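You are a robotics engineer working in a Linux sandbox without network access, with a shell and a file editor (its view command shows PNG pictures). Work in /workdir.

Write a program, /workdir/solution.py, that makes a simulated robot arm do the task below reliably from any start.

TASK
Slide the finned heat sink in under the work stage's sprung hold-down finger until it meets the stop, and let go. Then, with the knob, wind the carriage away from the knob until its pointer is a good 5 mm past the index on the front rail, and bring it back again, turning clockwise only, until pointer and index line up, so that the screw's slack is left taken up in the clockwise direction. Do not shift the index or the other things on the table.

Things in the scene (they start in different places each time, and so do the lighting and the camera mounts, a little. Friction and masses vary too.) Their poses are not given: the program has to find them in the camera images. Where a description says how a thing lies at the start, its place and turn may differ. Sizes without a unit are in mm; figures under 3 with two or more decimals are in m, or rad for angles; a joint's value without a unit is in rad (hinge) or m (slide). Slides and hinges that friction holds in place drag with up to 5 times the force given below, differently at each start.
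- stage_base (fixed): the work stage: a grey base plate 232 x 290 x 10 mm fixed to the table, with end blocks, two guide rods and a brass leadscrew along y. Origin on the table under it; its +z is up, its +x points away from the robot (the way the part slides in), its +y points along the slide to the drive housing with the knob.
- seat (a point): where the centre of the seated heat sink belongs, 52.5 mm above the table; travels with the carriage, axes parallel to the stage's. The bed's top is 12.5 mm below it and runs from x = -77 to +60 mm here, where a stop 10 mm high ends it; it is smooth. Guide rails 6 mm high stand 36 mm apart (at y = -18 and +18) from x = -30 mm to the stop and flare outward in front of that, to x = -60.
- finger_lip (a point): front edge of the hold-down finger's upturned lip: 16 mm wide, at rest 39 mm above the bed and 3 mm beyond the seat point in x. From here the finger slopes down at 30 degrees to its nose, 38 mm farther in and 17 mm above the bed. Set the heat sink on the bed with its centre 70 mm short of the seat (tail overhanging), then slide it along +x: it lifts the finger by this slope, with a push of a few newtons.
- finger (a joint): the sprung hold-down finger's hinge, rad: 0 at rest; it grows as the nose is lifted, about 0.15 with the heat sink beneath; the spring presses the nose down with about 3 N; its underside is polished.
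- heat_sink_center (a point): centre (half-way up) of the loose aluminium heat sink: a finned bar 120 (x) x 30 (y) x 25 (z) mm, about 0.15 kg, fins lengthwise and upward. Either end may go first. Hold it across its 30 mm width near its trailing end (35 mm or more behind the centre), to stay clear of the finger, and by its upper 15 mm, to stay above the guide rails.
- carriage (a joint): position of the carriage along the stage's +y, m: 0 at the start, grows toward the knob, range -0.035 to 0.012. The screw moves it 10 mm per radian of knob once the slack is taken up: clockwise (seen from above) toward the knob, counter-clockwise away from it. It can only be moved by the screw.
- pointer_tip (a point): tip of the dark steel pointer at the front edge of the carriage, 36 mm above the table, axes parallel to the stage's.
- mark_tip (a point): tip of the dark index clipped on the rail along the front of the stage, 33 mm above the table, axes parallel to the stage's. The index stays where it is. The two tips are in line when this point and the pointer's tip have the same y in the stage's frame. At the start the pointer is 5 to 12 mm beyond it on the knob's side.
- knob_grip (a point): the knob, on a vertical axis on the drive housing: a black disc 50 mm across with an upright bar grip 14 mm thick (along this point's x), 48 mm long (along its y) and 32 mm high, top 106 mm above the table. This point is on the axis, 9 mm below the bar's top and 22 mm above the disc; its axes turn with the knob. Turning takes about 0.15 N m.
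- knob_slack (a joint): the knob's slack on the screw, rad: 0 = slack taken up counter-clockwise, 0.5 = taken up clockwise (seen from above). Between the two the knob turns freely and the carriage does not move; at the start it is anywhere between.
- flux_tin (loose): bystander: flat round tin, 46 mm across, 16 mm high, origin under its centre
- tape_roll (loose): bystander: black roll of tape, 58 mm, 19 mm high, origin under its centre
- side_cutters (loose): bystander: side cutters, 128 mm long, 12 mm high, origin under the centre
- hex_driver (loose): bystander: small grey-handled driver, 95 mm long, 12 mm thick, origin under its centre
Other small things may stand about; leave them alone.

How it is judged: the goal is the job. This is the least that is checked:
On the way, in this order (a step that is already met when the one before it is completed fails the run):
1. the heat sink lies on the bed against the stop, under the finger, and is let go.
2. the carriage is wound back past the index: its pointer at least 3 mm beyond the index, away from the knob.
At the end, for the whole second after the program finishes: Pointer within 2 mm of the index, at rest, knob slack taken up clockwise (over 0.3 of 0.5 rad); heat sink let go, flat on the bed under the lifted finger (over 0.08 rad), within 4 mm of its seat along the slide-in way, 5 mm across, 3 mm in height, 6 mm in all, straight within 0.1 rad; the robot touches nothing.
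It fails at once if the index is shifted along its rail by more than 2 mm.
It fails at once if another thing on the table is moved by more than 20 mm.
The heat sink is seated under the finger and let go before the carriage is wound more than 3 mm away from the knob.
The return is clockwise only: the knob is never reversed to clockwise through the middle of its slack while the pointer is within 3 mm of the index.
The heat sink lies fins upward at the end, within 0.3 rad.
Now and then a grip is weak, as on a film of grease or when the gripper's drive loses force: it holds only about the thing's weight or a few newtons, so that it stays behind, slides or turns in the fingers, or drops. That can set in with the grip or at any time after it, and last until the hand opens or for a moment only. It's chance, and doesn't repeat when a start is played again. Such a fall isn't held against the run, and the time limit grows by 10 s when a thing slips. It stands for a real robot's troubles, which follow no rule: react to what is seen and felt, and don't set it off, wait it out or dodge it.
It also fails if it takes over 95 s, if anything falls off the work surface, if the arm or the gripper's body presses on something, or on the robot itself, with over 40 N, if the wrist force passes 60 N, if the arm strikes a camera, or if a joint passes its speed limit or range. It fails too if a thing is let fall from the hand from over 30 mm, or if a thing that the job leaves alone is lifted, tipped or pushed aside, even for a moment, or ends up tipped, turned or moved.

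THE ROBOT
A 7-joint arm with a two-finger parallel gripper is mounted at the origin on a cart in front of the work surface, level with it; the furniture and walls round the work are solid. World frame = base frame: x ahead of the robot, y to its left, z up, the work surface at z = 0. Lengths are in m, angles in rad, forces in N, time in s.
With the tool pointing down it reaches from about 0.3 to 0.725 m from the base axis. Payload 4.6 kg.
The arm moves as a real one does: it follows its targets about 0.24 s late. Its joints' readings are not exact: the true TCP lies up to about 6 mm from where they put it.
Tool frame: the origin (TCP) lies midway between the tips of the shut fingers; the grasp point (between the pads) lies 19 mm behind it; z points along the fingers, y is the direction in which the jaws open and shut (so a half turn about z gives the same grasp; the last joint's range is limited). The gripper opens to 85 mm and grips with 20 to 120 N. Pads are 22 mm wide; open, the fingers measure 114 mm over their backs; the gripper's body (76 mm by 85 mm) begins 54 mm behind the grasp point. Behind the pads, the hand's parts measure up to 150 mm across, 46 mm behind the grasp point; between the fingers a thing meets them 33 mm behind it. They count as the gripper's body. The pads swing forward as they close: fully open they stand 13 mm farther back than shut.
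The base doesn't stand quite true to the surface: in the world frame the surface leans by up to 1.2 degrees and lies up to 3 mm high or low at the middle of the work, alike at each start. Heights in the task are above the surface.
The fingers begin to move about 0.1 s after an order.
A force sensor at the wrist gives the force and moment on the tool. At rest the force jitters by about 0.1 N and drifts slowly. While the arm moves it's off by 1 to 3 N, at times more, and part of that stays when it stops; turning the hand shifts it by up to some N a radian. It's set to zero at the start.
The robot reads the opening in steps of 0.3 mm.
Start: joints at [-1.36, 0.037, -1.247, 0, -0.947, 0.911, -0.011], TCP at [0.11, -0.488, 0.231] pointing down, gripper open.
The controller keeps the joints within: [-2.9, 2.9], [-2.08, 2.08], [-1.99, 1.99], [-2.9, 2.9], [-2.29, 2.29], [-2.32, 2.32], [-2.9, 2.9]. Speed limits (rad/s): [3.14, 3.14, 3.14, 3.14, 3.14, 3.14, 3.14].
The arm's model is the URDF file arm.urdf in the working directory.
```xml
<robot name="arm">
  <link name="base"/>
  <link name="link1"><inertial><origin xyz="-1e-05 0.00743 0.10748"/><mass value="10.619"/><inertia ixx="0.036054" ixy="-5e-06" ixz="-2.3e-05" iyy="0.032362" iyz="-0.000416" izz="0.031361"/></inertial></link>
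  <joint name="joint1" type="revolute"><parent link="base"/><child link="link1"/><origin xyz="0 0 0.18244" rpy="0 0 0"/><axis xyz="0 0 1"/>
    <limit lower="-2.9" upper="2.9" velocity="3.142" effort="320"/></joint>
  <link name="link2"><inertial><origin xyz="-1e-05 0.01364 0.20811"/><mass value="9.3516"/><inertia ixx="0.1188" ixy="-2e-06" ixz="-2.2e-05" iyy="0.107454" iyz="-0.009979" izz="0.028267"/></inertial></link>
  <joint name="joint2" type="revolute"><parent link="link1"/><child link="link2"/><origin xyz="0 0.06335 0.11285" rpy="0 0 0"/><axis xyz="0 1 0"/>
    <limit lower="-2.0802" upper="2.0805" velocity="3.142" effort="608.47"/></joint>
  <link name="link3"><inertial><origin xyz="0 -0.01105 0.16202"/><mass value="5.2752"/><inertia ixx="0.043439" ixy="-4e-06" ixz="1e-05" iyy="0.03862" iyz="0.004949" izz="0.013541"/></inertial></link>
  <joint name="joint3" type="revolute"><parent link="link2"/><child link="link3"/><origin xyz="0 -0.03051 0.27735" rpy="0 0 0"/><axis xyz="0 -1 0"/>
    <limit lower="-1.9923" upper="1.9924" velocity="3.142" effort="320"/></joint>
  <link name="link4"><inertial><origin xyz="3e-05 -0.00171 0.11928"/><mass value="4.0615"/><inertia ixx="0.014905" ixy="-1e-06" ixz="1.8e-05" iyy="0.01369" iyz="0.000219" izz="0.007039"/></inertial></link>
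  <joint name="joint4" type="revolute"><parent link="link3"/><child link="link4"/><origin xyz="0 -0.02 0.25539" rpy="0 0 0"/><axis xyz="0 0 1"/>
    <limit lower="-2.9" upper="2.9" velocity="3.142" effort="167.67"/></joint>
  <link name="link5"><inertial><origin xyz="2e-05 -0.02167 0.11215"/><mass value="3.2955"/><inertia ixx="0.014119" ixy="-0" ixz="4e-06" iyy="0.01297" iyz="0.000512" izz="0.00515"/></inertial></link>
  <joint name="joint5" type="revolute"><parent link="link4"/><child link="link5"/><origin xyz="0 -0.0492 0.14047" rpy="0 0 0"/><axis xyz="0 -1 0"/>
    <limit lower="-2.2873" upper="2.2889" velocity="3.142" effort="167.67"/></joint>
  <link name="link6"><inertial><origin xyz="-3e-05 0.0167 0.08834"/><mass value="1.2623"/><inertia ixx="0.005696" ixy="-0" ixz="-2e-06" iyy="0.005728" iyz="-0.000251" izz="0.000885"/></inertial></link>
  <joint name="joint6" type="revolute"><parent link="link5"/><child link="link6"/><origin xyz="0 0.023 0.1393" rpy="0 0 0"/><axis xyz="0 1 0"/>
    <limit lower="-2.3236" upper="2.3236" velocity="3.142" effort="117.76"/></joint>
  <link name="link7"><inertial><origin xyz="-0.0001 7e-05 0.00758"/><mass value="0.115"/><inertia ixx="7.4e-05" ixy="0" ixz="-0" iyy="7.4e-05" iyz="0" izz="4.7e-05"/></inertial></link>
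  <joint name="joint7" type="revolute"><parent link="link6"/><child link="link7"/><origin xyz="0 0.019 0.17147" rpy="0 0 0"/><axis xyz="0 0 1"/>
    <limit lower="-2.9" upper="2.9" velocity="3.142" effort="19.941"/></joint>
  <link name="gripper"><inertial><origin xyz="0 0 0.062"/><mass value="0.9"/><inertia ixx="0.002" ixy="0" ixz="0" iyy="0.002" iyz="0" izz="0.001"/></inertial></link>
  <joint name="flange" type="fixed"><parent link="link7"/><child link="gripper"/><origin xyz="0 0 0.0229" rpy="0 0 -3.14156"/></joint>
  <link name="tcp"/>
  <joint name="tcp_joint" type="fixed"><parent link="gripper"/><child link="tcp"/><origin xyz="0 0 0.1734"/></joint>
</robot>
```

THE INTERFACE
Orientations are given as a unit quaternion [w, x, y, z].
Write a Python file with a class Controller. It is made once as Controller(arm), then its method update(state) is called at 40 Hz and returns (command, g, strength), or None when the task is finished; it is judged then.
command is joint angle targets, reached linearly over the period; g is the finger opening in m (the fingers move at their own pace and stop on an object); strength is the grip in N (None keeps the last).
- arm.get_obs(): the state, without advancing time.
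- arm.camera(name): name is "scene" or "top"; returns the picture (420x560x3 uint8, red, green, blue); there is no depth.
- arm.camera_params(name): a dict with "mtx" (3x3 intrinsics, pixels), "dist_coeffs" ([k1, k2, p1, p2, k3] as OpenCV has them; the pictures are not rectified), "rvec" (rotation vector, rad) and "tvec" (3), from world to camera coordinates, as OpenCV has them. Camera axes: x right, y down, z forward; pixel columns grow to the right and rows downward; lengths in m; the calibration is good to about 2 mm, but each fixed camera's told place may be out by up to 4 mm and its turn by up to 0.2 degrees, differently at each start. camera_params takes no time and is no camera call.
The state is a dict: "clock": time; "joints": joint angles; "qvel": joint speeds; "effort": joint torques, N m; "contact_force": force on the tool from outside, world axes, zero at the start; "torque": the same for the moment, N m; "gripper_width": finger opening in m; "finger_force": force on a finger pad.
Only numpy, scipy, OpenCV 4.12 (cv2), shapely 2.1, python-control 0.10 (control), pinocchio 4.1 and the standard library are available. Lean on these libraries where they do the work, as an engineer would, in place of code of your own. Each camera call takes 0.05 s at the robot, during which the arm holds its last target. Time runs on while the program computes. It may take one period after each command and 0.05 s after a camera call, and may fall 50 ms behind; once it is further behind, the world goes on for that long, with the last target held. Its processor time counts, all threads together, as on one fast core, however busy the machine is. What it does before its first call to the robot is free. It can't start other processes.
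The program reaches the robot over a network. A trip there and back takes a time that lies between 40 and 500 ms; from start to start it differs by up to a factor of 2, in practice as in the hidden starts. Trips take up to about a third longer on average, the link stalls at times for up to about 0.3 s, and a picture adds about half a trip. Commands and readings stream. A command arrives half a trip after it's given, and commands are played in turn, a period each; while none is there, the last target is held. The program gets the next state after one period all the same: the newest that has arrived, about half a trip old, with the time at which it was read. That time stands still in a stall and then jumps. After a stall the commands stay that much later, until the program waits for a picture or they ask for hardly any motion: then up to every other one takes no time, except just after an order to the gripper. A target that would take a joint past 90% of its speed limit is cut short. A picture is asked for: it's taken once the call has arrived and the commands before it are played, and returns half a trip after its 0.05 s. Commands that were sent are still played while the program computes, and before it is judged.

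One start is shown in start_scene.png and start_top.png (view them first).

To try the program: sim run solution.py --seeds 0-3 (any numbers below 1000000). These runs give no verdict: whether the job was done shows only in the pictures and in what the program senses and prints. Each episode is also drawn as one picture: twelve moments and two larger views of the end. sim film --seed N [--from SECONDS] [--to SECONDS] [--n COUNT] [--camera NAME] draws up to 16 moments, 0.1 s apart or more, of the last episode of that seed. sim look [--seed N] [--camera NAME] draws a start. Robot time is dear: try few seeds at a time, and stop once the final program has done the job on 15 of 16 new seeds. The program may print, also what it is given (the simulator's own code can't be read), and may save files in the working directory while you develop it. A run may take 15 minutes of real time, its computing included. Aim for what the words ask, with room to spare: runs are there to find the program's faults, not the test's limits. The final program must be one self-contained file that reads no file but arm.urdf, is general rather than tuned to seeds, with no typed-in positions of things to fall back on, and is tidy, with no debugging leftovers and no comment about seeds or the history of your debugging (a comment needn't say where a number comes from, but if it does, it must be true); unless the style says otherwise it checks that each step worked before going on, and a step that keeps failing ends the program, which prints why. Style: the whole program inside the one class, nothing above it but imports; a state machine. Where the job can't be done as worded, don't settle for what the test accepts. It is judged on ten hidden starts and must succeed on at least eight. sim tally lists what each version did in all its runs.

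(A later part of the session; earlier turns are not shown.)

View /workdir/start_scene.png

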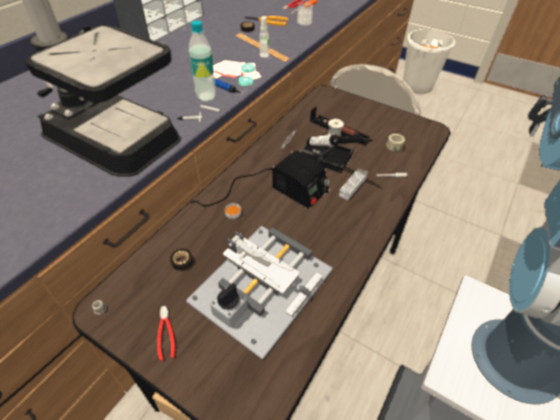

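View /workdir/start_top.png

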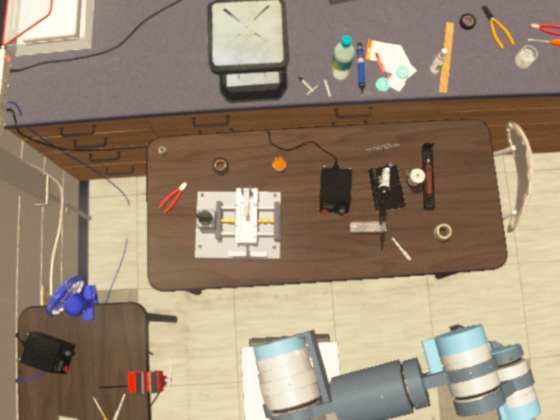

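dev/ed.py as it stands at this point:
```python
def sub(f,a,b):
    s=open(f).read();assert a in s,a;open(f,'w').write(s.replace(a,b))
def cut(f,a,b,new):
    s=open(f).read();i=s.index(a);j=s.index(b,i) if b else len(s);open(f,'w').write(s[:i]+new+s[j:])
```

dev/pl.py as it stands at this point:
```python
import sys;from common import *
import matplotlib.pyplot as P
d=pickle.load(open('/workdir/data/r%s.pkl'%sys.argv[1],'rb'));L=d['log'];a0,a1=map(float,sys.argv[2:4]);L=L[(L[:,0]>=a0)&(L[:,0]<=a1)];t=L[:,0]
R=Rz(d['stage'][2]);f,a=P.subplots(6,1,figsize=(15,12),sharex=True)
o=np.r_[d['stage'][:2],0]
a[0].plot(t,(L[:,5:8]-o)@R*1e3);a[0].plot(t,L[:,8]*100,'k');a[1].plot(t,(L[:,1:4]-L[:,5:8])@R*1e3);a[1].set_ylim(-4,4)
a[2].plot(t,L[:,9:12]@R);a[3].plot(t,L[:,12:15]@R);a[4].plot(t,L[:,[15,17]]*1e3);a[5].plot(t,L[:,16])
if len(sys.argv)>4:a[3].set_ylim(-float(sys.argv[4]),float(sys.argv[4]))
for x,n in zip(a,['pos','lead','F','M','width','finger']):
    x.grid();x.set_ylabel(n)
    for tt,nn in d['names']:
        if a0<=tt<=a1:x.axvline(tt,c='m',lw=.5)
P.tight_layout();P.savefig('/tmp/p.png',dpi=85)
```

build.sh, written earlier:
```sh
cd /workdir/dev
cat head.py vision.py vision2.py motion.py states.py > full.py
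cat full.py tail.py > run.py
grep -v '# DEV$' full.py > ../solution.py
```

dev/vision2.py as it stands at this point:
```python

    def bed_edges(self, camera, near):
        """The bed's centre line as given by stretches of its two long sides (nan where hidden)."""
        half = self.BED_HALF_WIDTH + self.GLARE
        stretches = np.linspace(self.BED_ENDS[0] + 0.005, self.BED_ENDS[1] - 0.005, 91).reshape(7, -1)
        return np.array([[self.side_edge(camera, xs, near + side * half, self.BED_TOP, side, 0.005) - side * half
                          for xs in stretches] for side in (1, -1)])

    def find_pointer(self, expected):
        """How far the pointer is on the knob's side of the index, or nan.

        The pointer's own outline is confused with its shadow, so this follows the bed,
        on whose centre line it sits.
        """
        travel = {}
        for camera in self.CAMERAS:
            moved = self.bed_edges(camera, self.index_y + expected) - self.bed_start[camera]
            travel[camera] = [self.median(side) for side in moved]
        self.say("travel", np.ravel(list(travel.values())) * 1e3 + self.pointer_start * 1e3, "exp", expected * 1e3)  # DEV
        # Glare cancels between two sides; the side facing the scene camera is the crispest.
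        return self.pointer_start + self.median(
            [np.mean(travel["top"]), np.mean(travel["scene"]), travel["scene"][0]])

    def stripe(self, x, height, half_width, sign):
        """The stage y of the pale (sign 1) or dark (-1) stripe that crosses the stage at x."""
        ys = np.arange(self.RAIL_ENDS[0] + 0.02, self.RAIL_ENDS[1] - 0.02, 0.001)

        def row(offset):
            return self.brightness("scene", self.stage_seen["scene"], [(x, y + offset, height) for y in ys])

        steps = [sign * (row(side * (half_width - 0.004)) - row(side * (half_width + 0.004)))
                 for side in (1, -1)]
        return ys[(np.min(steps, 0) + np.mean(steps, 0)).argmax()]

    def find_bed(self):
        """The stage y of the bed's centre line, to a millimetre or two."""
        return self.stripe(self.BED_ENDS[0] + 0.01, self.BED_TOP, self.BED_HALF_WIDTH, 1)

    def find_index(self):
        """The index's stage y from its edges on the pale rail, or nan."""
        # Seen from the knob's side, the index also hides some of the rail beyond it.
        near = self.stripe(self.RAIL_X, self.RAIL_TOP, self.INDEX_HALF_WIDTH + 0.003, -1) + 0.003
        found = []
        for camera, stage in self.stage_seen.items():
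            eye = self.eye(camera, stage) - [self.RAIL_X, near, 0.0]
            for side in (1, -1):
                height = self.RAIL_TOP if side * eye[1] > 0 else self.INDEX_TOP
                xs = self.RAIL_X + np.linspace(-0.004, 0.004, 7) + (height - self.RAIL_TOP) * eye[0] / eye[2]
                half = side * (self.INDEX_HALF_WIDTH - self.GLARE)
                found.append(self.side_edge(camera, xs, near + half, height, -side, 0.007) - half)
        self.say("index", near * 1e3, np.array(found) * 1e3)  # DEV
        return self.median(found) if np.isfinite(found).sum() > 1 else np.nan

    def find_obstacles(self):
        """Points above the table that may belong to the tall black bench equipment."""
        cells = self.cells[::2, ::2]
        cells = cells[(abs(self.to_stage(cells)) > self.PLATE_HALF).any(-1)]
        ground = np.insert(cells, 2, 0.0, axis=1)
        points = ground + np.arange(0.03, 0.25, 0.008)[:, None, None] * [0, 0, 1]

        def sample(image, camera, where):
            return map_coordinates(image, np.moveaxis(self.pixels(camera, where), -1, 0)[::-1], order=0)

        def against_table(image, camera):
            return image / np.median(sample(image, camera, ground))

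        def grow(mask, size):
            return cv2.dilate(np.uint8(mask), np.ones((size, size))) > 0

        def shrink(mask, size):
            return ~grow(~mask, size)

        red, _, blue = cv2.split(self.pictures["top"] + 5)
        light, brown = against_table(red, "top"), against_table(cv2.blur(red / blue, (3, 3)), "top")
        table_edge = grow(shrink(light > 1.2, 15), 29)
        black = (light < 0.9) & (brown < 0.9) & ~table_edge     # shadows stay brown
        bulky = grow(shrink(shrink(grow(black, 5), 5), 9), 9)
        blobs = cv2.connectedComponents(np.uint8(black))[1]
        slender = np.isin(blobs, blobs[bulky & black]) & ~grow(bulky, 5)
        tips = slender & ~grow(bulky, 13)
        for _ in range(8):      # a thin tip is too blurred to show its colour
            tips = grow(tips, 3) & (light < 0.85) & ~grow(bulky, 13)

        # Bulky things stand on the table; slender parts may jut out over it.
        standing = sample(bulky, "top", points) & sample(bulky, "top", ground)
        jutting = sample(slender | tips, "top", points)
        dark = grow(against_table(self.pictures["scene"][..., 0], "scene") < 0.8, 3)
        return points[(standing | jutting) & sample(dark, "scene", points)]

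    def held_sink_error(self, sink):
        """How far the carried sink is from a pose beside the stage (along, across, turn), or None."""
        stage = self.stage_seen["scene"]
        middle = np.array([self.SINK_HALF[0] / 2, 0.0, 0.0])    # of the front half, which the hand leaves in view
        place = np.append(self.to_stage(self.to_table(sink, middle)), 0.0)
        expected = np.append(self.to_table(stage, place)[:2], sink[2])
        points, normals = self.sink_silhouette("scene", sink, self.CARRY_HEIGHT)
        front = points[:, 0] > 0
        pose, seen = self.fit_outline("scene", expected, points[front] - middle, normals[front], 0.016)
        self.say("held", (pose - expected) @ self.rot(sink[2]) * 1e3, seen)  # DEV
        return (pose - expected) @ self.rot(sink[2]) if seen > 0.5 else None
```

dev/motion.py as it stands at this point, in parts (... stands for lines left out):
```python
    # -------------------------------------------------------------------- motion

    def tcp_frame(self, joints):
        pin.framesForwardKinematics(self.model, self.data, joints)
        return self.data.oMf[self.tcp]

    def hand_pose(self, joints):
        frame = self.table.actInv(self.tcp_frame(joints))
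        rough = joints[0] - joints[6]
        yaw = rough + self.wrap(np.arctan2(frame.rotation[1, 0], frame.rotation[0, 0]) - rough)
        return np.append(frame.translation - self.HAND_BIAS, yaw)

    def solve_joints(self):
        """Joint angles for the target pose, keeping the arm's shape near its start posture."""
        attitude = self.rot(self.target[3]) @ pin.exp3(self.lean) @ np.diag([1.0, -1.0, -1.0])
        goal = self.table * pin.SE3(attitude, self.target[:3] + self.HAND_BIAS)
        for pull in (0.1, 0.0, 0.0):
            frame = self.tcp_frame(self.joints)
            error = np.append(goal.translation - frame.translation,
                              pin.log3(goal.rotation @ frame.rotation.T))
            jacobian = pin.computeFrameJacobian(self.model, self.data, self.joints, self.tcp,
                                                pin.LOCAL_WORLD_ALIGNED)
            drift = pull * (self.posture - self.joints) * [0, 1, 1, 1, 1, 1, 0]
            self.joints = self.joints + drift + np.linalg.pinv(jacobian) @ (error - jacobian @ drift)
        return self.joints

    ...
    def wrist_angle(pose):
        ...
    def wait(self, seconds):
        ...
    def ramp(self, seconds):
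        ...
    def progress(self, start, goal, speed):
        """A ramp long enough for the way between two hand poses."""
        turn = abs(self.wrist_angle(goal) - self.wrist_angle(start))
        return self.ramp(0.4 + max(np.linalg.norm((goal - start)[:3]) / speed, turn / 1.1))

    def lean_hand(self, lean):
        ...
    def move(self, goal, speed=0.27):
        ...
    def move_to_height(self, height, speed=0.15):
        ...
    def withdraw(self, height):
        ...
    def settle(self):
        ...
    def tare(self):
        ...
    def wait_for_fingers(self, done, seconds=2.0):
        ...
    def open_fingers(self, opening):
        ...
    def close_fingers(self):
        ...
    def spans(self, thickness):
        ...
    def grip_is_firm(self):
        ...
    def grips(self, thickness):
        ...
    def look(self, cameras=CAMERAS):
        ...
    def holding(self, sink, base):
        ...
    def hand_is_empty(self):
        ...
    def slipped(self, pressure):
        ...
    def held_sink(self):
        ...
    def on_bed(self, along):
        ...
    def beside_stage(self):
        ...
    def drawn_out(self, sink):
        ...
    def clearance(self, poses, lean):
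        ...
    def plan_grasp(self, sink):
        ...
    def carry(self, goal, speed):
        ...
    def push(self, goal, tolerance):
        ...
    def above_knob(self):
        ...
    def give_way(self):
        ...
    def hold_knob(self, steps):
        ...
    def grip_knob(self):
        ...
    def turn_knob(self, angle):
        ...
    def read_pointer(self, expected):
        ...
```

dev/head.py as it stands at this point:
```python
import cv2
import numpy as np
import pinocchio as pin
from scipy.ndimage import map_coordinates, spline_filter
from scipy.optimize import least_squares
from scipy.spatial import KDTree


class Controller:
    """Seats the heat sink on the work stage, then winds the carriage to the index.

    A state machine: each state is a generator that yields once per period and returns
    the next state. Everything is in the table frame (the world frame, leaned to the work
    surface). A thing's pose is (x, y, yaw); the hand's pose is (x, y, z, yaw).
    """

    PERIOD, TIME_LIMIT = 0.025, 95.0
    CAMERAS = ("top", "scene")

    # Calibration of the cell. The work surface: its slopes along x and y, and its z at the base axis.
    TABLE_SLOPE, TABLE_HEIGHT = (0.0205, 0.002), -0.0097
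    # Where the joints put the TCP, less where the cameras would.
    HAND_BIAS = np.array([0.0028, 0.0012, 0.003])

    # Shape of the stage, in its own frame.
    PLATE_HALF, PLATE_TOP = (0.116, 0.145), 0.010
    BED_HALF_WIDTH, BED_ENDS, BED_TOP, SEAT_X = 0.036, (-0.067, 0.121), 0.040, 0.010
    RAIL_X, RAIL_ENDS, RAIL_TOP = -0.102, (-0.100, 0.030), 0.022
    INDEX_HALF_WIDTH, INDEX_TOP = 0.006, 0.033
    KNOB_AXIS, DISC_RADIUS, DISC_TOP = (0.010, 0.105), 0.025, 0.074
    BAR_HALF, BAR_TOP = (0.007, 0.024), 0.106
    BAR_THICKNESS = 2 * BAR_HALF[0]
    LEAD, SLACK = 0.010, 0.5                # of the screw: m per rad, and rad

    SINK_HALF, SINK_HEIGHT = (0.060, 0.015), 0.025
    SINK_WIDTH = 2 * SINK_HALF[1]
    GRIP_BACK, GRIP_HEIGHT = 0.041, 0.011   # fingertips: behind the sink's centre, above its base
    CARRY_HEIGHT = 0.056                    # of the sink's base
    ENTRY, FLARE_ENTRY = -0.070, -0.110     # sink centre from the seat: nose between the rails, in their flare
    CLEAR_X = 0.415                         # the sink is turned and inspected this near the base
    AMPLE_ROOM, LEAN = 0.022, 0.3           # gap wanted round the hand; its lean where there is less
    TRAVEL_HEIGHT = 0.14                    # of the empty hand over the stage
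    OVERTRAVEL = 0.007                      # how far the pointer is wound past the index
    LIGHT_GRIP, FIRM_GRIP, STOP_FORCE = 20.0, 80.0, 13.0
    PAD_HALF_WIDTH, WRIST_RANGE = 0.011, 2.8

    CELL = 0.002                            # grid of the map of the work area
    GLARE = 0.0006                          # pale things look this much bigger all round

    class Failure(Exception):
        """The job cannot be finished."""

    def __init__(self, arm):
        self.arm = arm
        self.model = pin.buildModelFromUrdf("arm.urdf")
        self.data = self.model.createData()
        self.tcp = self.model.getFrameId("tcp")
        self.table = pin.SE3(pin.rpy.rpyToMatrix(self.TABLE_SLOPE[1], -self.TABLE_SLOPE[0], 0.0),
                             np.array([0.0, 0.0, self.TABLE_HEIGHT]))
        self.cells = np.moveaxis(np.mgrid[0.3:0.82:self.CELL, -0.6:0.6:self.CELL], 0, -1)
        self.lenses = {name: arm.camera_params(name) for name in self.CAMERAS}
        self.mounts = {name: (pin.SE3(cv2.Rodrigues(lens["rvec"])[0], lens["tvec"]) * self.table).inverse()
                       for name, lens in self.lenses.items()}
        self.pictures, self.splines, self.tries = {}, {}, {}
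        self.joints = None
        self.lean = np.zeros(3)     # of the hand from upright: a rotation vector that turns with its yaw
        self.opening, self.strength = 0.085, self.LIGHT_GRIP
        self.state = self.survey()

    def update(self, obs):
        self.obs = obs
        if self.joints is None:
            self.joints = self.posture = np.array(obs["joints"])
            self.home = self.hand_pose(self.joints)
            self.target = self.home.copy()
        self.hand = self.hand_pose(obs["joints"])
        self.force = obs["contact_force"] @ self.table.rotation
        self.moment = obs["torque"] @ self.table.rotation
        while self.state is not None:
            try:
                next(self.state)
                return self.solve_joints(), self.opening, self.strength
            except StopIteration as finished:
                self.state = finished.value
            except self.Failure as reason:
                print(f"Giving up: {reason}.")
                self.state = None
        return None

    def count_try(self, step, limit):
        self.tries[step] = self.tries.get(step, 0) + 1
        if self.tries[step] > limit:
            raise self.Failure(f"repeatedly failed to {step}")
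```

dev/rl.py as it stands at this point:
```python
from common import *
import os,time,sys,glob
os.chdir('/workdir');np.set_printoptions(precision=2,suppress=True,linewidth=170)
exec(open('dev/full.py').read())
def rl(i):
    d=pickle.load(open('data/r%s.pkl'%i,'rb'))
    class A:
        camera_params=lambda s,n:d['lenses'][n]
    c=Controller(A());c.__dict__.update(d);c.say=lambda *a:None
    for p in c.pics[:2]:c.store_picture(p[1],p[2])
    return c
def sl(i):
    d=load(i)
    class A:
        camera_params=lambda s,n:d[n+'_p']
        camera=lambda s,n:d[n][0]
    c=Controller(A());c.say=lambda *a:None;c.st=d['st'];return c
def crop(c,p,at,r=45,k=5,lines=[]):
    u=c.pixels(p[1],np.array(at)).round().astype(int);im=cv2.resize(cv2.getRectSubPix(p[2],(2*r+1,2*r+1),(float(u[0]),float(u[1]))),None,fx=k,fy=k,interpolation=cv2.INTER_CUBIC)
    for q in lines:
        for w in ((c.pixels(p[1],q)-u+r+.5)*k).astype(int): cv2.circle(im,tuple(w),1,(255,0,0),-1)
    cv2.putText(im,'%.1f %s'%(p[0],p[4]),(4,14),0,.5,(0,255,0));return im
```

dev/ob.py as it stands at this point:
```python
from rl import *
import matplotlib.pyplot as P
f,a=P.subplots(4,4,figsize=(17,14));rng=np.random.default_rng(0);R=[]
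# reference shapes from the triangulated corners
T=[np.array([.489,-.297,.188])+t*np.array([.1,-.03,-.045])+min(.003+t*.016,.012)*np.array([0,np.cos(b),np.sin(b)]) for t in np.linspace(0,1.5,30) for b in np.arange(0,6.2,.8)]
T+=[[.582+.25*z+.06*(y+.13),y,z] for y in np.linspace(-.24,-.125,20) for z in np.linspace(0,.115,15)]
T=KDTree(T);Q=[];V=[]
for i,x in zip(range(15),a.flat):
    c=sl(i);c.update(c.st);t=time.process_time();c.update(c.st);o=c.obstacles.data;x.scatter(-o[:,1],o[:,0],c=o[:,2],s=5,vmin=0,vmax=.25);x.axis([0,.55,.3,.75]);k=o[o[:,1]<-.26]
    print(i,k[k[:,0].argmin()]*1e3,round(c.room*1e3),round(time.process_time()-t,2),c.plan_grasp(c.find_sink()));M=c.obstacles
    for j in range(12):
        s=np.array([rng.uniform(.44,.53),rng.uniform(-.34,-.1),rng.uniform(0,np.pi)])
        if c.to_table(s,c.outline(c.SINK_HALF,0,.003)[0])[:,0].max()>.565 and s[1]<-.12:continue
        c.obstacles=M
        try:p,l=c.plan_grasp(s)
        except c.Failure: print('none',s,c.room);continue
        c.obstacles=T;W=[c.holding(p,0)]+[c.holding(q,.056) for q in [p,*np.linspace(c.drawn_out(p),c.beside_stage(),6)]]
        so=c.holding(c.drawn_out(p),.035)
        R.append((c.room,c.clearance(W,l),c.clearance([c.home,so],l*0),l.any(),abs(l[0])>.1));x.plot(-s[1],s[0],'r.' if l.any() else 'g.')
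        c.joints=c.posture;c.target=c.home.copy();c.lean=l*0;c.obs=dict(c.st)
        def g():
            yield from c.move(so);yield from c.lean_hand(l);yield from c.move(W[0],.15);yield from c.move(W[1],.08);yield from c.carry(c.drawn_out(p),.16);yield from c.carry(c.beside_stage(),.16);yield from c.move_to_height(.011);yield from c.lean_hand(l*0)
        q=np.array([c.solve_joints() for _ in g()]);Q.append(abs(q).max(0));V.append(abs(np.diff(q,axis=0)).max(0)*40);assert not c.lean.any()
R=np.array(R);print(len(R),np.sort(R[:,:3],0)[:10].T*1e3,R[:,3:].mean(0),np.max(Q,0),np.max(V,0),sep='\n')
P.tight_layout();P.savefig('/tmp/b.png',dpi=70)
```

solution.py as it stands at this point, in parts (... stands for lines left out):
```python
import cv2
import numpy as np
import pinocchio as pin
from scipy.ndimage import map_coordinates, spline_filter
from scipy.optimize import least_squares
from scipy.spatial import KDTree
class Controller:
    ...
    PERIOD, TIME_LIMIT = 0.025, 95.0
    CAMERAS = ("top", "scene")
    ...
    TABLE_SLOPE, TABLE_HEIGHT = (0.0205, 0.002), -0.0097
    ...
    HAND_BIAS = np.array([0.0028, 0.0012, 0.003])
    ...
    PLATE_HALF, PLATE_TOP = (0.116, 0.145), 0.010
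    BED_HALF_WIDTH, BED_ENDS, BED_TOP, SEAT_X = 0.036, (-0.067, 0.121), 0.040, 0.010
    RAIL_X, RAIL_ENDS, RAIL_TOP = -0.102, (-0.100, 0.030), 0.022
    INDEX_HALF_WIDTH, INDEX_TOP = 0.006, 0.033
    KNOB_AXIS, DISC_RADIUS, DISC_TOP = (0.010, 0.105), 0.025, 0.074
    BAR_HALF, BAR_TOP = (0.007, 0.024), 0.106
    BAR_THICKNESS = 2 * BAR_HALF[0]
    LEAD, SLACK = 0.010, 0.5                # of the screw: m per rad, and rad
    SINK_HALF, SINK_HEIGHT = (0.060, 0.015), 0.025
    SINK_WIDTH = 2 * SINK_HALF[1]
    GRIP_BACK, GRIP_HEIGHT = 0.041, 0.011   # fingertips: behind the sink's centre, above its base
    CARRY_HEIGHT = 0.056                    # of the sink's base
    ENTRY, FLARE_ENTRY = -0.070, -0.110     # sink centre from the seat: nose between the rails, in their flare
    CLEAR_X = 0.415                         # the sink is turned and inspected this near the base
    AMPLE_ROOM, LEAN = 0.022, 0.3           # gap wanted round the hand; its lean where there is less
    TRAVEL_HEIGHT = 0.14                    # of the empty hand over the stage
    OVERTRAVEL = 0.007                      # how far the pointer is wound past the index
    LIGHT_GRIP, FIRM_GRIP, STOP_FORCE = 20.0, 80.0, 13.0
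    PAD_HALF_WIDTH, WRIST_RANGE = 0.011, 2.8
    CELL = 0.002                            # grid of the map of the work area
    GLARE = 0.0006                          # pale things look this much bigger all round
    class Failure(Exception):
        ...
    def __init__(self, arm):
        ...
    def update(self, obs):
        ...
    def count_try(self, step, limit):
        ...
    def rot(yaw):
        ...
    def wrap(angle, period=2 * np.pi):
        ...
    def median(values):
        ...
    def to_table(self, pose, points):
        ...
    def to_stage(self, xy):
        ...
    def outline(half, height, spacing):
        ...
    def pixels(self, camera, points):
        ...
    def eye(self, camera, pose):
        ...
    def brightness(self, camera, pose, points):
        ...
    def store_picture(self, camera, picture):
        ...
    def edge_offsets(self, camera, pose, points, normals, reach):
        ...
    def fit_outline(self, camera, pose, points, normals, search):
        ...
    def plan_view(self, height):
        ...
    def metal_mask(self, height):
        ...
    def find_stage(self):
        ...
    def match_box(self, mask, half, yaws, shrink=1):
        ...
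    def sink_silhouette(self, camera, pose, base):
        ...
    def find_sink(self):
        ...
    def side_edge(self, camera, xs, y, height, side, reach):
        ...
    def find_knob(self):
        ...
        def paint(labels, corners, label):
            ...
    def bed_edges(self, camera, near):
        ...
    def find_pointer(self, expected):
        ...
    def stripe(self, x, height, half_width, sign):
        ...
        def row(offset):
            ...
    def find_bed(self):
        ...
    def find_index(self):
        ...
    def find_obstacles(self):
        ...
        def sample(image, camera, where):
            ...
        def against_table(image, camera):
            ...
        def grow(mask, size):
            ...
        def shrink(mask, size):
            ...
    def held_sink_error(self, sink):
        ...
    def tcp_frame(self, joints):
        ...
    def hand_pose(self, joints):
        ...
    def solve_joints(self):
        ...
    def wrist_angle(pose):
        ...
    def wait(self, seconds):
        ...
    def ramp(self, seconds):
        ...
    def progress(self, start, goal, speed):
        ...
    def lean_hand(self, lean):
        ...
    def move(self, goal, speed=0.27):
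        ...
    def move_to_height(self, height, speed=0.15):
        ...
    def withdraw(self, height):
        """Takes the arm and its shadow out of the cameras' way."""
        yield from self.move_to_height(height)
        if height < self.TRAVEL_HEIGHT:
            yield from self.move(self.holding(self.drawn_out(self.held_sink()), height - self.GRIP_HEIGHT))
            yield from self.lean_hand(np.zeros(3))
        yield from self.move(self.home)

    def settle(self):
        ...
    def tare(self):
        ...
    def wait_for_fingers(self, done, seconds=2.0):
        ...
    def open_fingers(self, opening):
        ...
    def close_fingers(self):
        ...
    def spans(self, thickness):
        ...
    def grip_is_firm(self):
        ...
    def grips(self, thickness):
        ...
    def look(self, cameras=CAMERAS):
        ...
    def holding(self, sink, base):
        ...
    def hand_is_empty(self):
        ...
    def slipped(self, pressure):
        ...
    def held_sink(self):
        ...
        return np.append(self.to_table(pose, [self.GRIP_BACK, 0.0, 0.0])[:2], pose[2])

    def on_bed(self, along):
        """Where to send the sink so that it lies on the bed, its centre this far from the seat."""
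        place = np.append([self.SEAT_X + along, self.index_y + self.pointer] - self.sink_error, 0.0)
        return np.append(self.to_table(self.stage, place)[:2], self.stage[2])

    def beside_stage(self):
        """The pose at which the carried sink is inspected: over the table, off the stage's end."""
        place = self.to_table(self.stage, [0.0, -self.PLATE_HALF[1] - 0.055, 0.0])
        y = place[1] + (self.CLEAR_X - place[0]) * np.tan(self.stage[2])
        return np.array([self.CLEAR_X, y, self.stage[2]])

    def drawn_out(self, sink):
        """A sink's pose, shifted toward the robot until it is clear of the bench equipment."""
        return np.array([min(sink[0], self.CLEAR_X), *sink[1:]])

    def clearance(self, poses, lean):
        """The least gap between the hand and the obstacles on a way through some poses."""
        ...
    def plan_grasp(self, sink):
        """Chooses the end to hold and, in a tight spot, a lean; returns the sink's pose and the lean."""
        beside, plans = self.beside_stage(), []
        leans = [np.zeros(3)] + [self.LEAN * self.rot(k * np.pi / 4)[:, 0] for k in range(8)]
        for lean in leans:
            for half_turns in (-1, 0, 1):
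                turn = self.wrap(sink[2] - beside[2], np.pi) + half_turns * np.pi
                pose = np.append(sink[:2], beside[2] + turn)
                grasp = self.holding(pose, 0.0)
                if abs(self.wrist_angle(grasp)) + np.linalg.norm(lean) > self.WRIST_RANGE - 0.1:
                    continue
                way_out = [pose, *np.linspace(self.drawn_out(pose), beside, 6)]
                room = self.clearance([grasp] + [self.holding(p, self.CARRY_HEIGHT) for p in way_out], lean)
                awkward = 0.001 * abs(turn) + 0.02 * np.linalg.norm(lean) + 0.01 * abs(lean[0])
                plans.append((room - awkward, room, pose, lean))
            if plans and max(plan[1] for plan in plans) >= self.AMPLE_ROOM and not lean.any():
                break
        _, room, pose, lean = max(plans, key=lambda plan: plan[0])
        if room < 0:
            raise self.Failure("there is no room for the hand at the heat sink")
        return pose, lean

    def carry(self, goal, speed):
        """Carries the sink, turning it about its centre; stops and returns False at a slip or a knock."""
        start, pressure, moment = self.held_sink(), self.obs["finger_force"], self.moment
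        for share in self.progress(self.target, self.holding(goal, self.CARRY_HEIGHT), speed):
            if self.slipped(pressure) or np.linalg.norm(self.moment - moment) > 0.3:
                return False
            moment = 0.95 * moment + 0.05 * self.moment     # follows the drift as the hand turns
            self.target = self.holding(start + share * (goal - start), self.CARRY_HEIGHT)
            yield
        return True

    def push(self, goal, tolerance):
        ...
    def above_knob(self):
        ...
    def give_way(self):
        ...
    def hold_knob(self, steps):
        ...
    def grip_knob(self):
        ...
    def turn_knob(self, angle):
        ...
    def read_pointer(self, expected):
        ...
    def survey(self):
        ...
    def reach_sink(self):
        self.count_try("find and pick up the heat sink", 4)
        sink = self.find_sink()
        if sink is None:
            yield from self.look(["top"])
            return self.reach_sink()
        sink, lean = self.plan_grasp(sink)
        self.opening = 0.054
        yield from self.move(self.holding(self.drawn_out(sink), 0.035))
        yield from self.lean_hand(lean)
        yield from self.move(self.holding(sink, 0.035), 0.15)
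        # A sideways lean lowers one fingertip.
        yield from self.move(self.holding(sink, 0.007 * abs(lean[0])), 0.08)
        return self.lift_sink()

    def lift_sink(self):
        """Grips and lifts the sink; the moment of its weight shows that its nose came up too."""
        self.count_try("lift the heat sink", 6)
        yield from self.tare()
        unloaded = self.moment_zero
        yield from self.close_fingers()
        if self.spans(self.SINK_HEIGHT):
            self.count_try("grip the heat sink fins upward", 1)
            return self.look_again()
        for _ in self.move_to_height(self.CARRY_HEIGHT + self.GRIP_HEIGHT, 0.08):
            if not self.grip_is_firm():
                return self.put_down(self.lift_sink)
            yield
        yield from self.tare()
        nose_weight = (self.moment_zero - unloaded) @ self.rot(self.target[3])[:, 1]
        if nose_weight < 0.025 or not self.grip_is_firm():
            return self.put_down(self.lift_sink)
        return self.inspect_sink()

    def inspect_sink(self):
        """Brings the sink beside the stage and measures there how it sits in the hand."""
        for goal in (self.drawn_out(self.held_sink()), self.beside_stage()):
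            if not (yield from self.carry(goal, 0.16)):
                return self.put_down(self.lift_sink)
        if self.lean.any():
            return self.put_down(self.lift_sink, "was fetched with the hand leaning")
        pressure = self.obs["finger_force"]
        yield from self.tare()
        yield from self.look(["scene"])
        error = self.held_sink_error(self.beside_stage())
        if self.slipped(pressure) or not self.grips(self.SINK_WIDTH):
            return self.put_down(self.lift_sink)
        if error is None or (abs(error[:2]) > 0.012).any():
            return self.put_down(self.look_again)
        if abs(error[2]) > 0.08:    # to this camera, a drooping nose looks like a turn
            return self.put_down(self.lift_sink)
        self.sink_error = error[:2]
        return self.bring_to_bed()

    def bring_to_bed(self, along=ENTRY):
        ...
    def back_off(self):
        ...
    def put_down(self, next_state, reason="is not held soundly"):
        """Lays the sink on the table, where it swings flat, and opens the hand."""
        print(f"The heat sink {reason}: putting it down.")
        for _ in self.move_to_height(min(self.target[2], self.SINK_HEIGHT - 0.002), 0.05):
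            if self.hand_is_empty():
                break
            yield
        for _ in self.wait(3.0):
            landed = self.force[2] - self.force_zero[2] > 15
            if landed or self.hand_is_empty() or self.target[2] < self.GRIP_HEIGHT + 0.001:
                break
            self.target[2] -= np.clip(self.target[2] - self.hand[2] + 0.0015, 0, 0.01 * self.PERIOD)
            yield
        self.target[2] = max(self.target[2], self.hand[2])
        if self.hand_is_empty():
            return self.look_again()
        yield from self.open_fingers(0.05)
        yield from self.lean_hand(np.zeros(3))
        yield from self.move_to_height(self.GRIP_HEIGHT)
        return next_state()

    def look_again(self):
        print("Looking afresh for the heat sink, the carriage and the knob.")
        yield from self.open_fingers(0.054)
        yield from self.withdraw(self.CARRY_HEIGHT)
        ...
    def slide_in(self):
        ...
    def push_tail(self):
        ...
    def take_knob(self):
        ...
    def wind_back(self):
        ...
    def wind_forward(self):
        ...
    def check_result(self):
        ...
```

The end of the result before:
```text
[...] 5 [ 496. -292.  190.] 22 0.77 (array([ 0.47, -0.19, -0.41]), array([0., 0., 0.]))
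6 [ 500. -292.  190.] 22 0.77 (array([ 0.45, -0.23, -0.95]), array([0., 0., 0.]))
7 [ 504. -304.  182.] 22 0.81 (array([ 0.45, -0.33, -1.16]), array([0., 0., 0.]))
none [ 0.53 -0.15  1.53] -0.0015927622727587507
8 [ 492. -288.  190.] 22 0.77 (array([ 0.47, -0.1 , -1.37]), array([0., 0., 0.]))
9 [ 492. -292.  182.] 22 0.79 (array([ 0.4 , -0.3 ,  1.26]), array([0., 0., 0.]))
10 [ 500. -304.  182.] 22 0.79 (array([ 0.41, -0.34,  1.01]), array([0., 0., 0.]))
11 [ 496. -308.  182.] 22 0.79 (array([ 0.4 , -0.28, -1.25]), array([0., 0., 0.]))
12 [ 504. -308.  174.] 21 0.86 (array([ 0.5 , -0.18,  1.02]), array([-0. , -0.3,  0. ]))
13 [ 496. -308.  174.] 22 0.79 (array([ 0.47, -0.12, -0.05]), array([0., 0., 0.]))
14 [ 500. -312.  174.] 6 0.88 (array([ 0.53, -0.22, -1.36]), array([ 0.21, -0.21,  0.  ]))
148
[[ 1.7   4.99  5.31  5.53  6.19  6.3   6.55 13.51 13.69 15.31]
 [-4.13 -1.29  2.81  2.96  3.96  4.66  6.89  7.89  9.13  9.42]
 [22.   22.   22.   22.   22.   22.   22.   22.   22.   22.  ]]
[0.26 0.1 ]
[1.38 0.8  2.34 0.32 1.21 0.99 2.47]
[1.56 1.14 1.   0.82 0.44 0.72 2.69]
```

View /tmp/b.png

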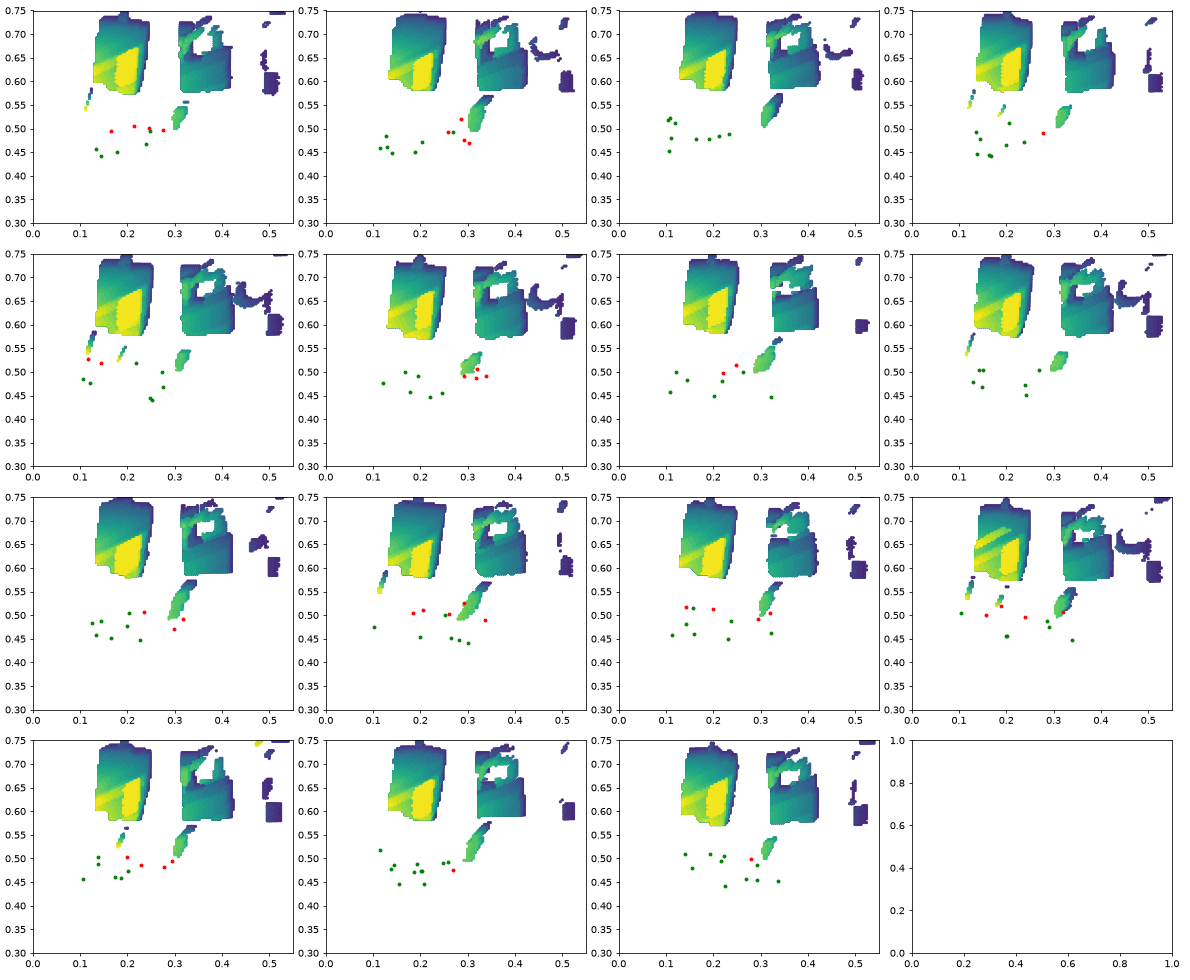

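```bash
cd /workdir/dev; python3 - <<'E'
from ed import *
sub('vision2.py','sample(slender | tips,','sample(tips | (slender & grow(tips, 11)),')
sub('motion.py','''[0, 1, 1, 1, 1, 1, 0]
''','''[0, 1, 1, 1, 1, 1, 0]
            drift[2] += 25 * pull * max(-self.ELBOW_RANGE - self.joints[2], 0.0)
''')
sub('motion.py',"keeping the arm's shape near its start posture.","keeping near the start posture and off the elbow's limit.")
sub('motion.py','turn / 1.1','turn / 0.95')
sub('head.py','    PAD_HALF_WIDTH, WRIST_RANGE = 0.011, 2.8\n','    PAD_HALF_WIDTH = 0.011\n    ELBOW_RANGE, WRIST_RANGE = 1.8, 2.8     # of joints 3 and 7, with room to spare\n')
E
sh build.sh; python3 ob.py | tail -12; cd ..; sim run dev/run.py --seeds 104 | grep -v travel;  sim run dev/run.py --seeds 12 | grep -v travel
```

```text
10 [ 500. -304.  182.] 22 0.82 (array([ 0.41, -0.34,  1.01]), array([0., 0., 0.]))
11 [ 496. -308.  182.] 22 0.79 (array([ 0.4 , -0.28, -1.25]), array([0., 0., 0.]))
12 [ 504. -308.  174.] 22 0.77 (array([ 0.5 , -0.18,  1.02]), array([0., 0., 0.]))
13 [ 496. -308.  174.] 22 0.76 (array([ 0.47, -0.12, -0.05]), array([0., 0., 0.]))
14 [ 500. -312.  174.] 6 0.87 (array([ 0.53, -0.22, -1.36]), array([ 0.21, -0.21,  0.  ]))
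150
[[ 1.7   4.99  5.31  6.19  6.3  11.92 13.69 15.32 15.92 16.14]
 [-1.29  2.81  2.96  3.96  4.66  6.89  8.41  9.42  9.53  9.69]
 [22.   22.   22.   22.   22.   22.   22.   22.   22.   22.  ]]
[0.24 0.11]
[1.38 0.66 2.04 0.32 1.77 0.99 2.31]
[1.61 1.03 0.92 0.82 1.46 1.77 2.67]
seed 104: ran (62.39 s, 0.93 s of it while the program computed)
  peaks (forces smoothed over 0.04 s; joint_speed as a share of its limit): {'wrist_N': 24.94, 'joint_speed': 0.54}
  printed:
    ID 8566984
    0.0 >> survey
    0.5 index -37.0 [-37.57 -35.87 -37.35 -37.41]
    0.5 stage [ 510.46  153.79 -186.53] bed -29.784 gap 7.598
    0.5 plan [ 0.53 -0.22 -1.37] 5.609 [ 0.21 -0.21  0.  ]
    0.5 >> reach_sink
    6.2 >> lift_sink
    11.8 nose 0.09 76.844
    11.8 >> inspect_sink
    The heat sink was fetched with the hand leaning: putting it down.
    14.2 >> put_down
    20.2 >> lift_sink
    22.6 WEAK 8.118 0.03
    The heat sink is not held soundly: putting it down.
    22.6 >> put_down
    23.8 >> lift_sink
    27.9 nose 0.044 78.905
    27.9 >> inspect_sink
    29.3 held [-0.8  -1.74 21.79] 1.0
    29.3 >> bring_to_bed
    32.9 down 0.476
    32.9 >> slide_in
    38.0 stop [ 0.71 -0.08  1.3 ] [-14.4    0.88   8.68]
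    38.7 >> take_knob
    46.8 >> wind_back
    51.0 pointer -7.605
    Wound back: pointer 7.6 mm past the index.
    51.0 >> wind_forward
    53.8 pointer -2.693
    55.1 pointer 0.09
    55.1 >> check_result
    60.9 pointer 0.068
    60.9 RESULT 0.068 0.099
    Done: pointer +0.1 mm from the index.
    60.9 >> end
seed 104 drawn, picture: /workdir/pics/film_44_104.png
1 run
seed 12: ran (47.0 s, 0.98 s of it while the program computed)
  peaks (forces smoothed over 0.04 s; joint_speed as a share of its limit): {'wrist_N': 21.16, 'joint_speed': 0.45}
  printed:
    ID 2278614
    0.0 >> survey
    0.4 index -35.0 [-35.71 -34.47 -35.53 -35.68]
    0.4 stage [ 518.28  163.83 -162.05] bed -29.759 gap 5.844
    0.4 plan [ 0.5  -0.18  1.02] 22.0 [0. 0. 0.]
    0.4 >> reach_sink
    5.0 >> lift_sink
    7.1 WEAK 37.384 0.029
    The heat sink is not held soundly: putting it down.
    7.1 >> put_down
    8.4 >> lift_sink
    11.9 nose 0.07 78.946
    11.9 >> inspect_sink
    16.1 held [-1.08 -1.26 -7.72] 1.0
    16.1 >> bring_to_bed
    19.7 down 0.122
    19.7 >> slide_in
    24.7 stop [ 0.26 -0.15  1.04] [-13.03   0.92   2.85]
    25.4 >> take_knob
    32.0 >> wind_back
    36.1 pointer -6.127
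    Wound back: pointer 6.1 mm past the index.
    36.1 >> wind_forward
    38.3 pointer -2.646
    39.7 pointer 0.049
    39.7 >> check_result
    45.5 pointer 0.145
    45.5 RESULT 0.145 0.003
    Done: pointer +0.1 mm from the index.
    45.5 >> end
seed 12 drawn, picture: /workdir/pics/film_45_12.png
1 run
```

```bash
cd /workdir/dev; python3 - <<'E'
from ed import *
sub('motion.py','''        yaw = rough + self.wrap(np.arctan2(frame.rotation[1, 0], frame.rotation[0, 0]) - rough)
''','''        upright = frame.rotation @ self.attitude(0.0).T
        yaw = rough + self.wrap(np.arctan2(upright[1, 0], upright[0, 0]) - rough)
''')
sub('motion.py','''        attitude = self.rot(self.target[3]) @ pin.exp3(self.lean) @ np.diag([1.0, -1.0, -1.0])
        goal = self.table * pin.SE3(attitude,''','''        goal = self.table * pin.SE3(self.attitude(self.target[3]),''')
sub('motion.py','    def hand_pose(','''    def attitude(self, yaw):
        """The tool's axes when it points down, with the present lean."""
        return self.rot(yaw) @ pin.exp3(self.lean) @ np.diag([1.0, -1.0, -1.0])

    def hand_pose(''')
E
sh build.sh; python3 pl.py 8566984 3 24; python3 -c "
from rl import *
for i in (8566984,2278614,2019583):print(abs(rl(i).log[:,18:]).max(0))
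src=open('dev/full.py').read()
for g,e in((25,1.8),(50,1.7),(80,1.8)):
  exec(src.replace('25 * pull','%d * pull'%g).replace('= 1.8, 2.8','= %g, 2.8'%e));c=sl(0);c.__class__=Controller;c.update(c.st)
  for l in(0,-.3):
    c.joints=c.posture;c.target=c.home.copy();c.lean=np.zeros(3)
    def G():
        yield from c.move(np.array([.374,0,.011,0]));yield from c.lean_hand(np.array([0,l,0]));yield from range(60)
    q=np.array([c.solve_joints() for _ in G()]);print(g,e,l,q[:,2].min().round(2),q[-60],q[-1],abs(np.diff(q,axis=0)).max()*40)
"
```

View /tmp/p.png

```text
[1.38 0.48 1.98 0.29 1.68 0.91 2.53]
[1.38 0.48 1.83 0.02 1.23 0.91 2.15]
[1.38 0.43 1.91 0.02 1.17 0.91 2.62]
25 1.8 0 -1.88 [-0.01 -0.16 -1.86  0.   -1.3   0.12 -0.02] [-0.01 -0.16 -1.86  0.   -1.3   0.12 -0.02] 1.1905882001696622
25 1.8 -0.3 -2.04 [-0.03 -0.29 -2.04  0.01 -1.76 -0.69 -0.03] [-0.03 -0.28 -2.03  0.01 -1.77 -0.7  -0.03] 1.7029763749028737
50 1.7 0 -1.77 [-0.01 -0.05 -1.75  0.   -1.51 -0.09 -0.02] [-0.01 -0.05 -1.75  0.   -1.51 -0.09 -0.02] 1.5482504736883373
50 1.7 -0.3 -1.95 [-0.03 -0.1  -1.94  0.01 -2.02 -1.04 -0.03] [-0.03 -0.1  -1.94  0.01 -2.03 -1.05 -0.03] 2.049130391885088
80 1.8 0 -1.83 [-0.01 -0.12 -1.82  0.   -1.37  0.05 -0.02] [-0.01 -0.12 -1.82  0.   -1.37  0.05 -0.02] 1.525415762803095
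80 1.8 -0.3 -1.95 [-0.03 -0.11 -1.95  0.01 -2.01 -1.03 -0.03] [-0.03 -0.11 -1.95  0.01 -2.01 -1.03 -0.03] 2.29463488026989
```

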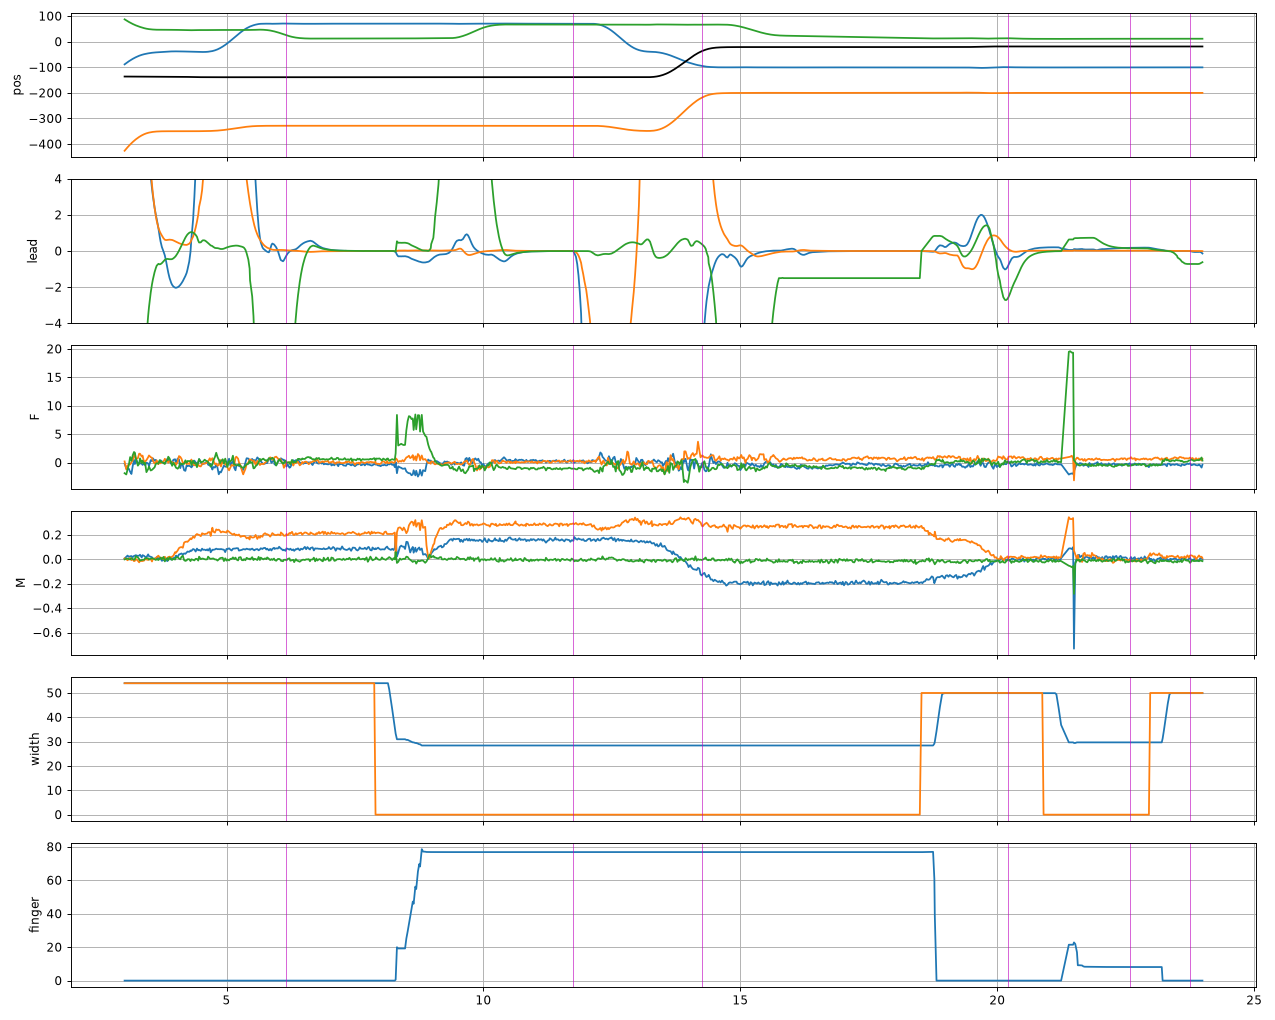

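```bash
cd /workdir/dev; python3 - <<'E'
from ed import *
sub('motion.py','25 * pull','80 * pull')
sub('motion.py','0.95 * moment + 0.05 *','0.85 * moment + 0.15 *')
cut('motion.py','    def beside_stage','    def drawn_out','''    def beside_stage(self, leaning=False):
        """A pose for the sink over the table, off the stage's end; farther out for a leaning hand."""
        place = self.to_table(self.stage, [0.0, -self.PLATE_HALF[1] - 0.055, 0.0])
        x = self.CLEAR_X + (0.04 if leaning else 0.0)
        return np.array([x, place[1] + (x - place[0]) * np.tan(self.stage[2]), self.stage[2]])

''')
sub('motion.py','''        beside, plans = self.beside_stage(), []
''','''        plans = []
''')
sub('motion.py','''        for lean in leans:
''','''        for lean in leans:
            beside = self.beside_stage(lean.any())
''')
sub('states.py','self.held_sink()), self.beside_stage()):','self.held_sink()), self.beside_stage(self.lean.any())):')
sub('states.py','self.put_down(self.lift_sink, "was','self.put_down(self.straighten_hand, "was')
sub('states.py','''        yield from self.lean_hand(np.zeros(3))
        yield from self.move_to_height(self.GRIP_HEIGHT)
        return next_state()
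''','''        return next_state()

    def straighten_hand(self):
        yield from self.lean_hand(np.zeros(3))
        return self.lift_sink()
''')
sub('states.py','''        # A sideways lean lowers one fingertip.
        yield from self.move(self.holding(sink, 0.007 * abs(lean[0])), 0.08)
''','')
sub('states.py','''        self.count_try("lift the heat sink", 6)
''','''        self.count_try("lift the heat sink", 6)
        dip = 0.007 * abs(self.lean[0])     # a sideways lean lowers one fingertip
        yield from self.move_to_height(self.GRIP_HEIGHT + dip, 0.08)
''')
sub('ob.py','c.beside_stage()','c.beside_stage(l.any())')
E
sh build.sh; python3 ob.py | grep -v array; cd ..; grep -n 'say\|DEV\|dbg' solution.py; sim run solution.py --seeds 104 | grep -v 'drawn\|printed';  sim run solution.py --seeds 200-203 | grep -v 'drawn\|printed'
```

```text
150
[[ 1.7   4.99  5.31  6.19  6.3  11.92 13.69 15.32 15.92 16.14]
 [-1.29  2.81  2.96  3.96  4.66  6.89  8.41  9.42  9.53  9.69]
 [22.   22.   22.   22.   22.   22.   22.   22.   22.   22.  ]]
[0.24 0.11]
[1.38 0.66 1.88 0.32 1.8  0.99 2.31]
[1.5  0.93 0.85 0.8  1.69 2.32 2.61]
seed 104: ran (56.51 s, 1.06 s of it while the program computed)
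  peaks (forces smoothed over 0.04 s; joint_speed as a share of its limit): {'wrist_N': 34.48, 'joint_speed': 0.56}
    The heat sink was fetched with the hand leaning: putting it down.
    Wound back: pointer 7.6 mm past the index.
    Done: pointer +0.0 mm from the index.
1 run
seed 200: ran (59.68 s, 1.12 s of it while the program computed)
  peaks (forces smoothed over 0.04 s; joint_speed as a share of its limit): {'wrist_N': 22.72, 'joint_speed': 0.46}
    The heat sink was fetched with the hand leaning: putting it down.
    Wound back: pointer 10.4 mm past the index.
    Done: pointer +0.2 mm from the index.
seed 201: ran (47.77 s, 0.97 s of it while the program computed)
  peaks (forces smoothed over 0.04 s; joint_speed as a share of its limit): {'wrist_N': 21.47, 'joint_speed': 0.47}
    The heat sink is not held soundly: putting it down.
    Wound back: pointer 7.6 mm past the index.
    Done: pointer -0.1 mm from the index.
seed 202: ran (57.76 s, 0.98 s of it while the program computed)
  peaks (forces smoothed over 0.04 s; joint_speed as a share of its limit): {'wrist_N': 25.45, 'joint_speed': 0.49}
    The heat sink was fetched with the hand leaning: putting it down.
    Wound back: pointer 7.4 mm past the index.
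    Done: pointer +0.1 mm from the index.
seed 203: ran (59.56 s, 1.03 s of it while the program computed)
  peaks (forces smoothed over 0.04 s; joint_speed as a share of its limit): {'wrist_N': 24.26, 'joint_speed': 0.66}
    The heat sink was fetched with the hand leaning: putting it down.
    Wound back: pointer 7.0 mm past the index.
    Done: pointer -0.4 mm from the index.
4 run
```

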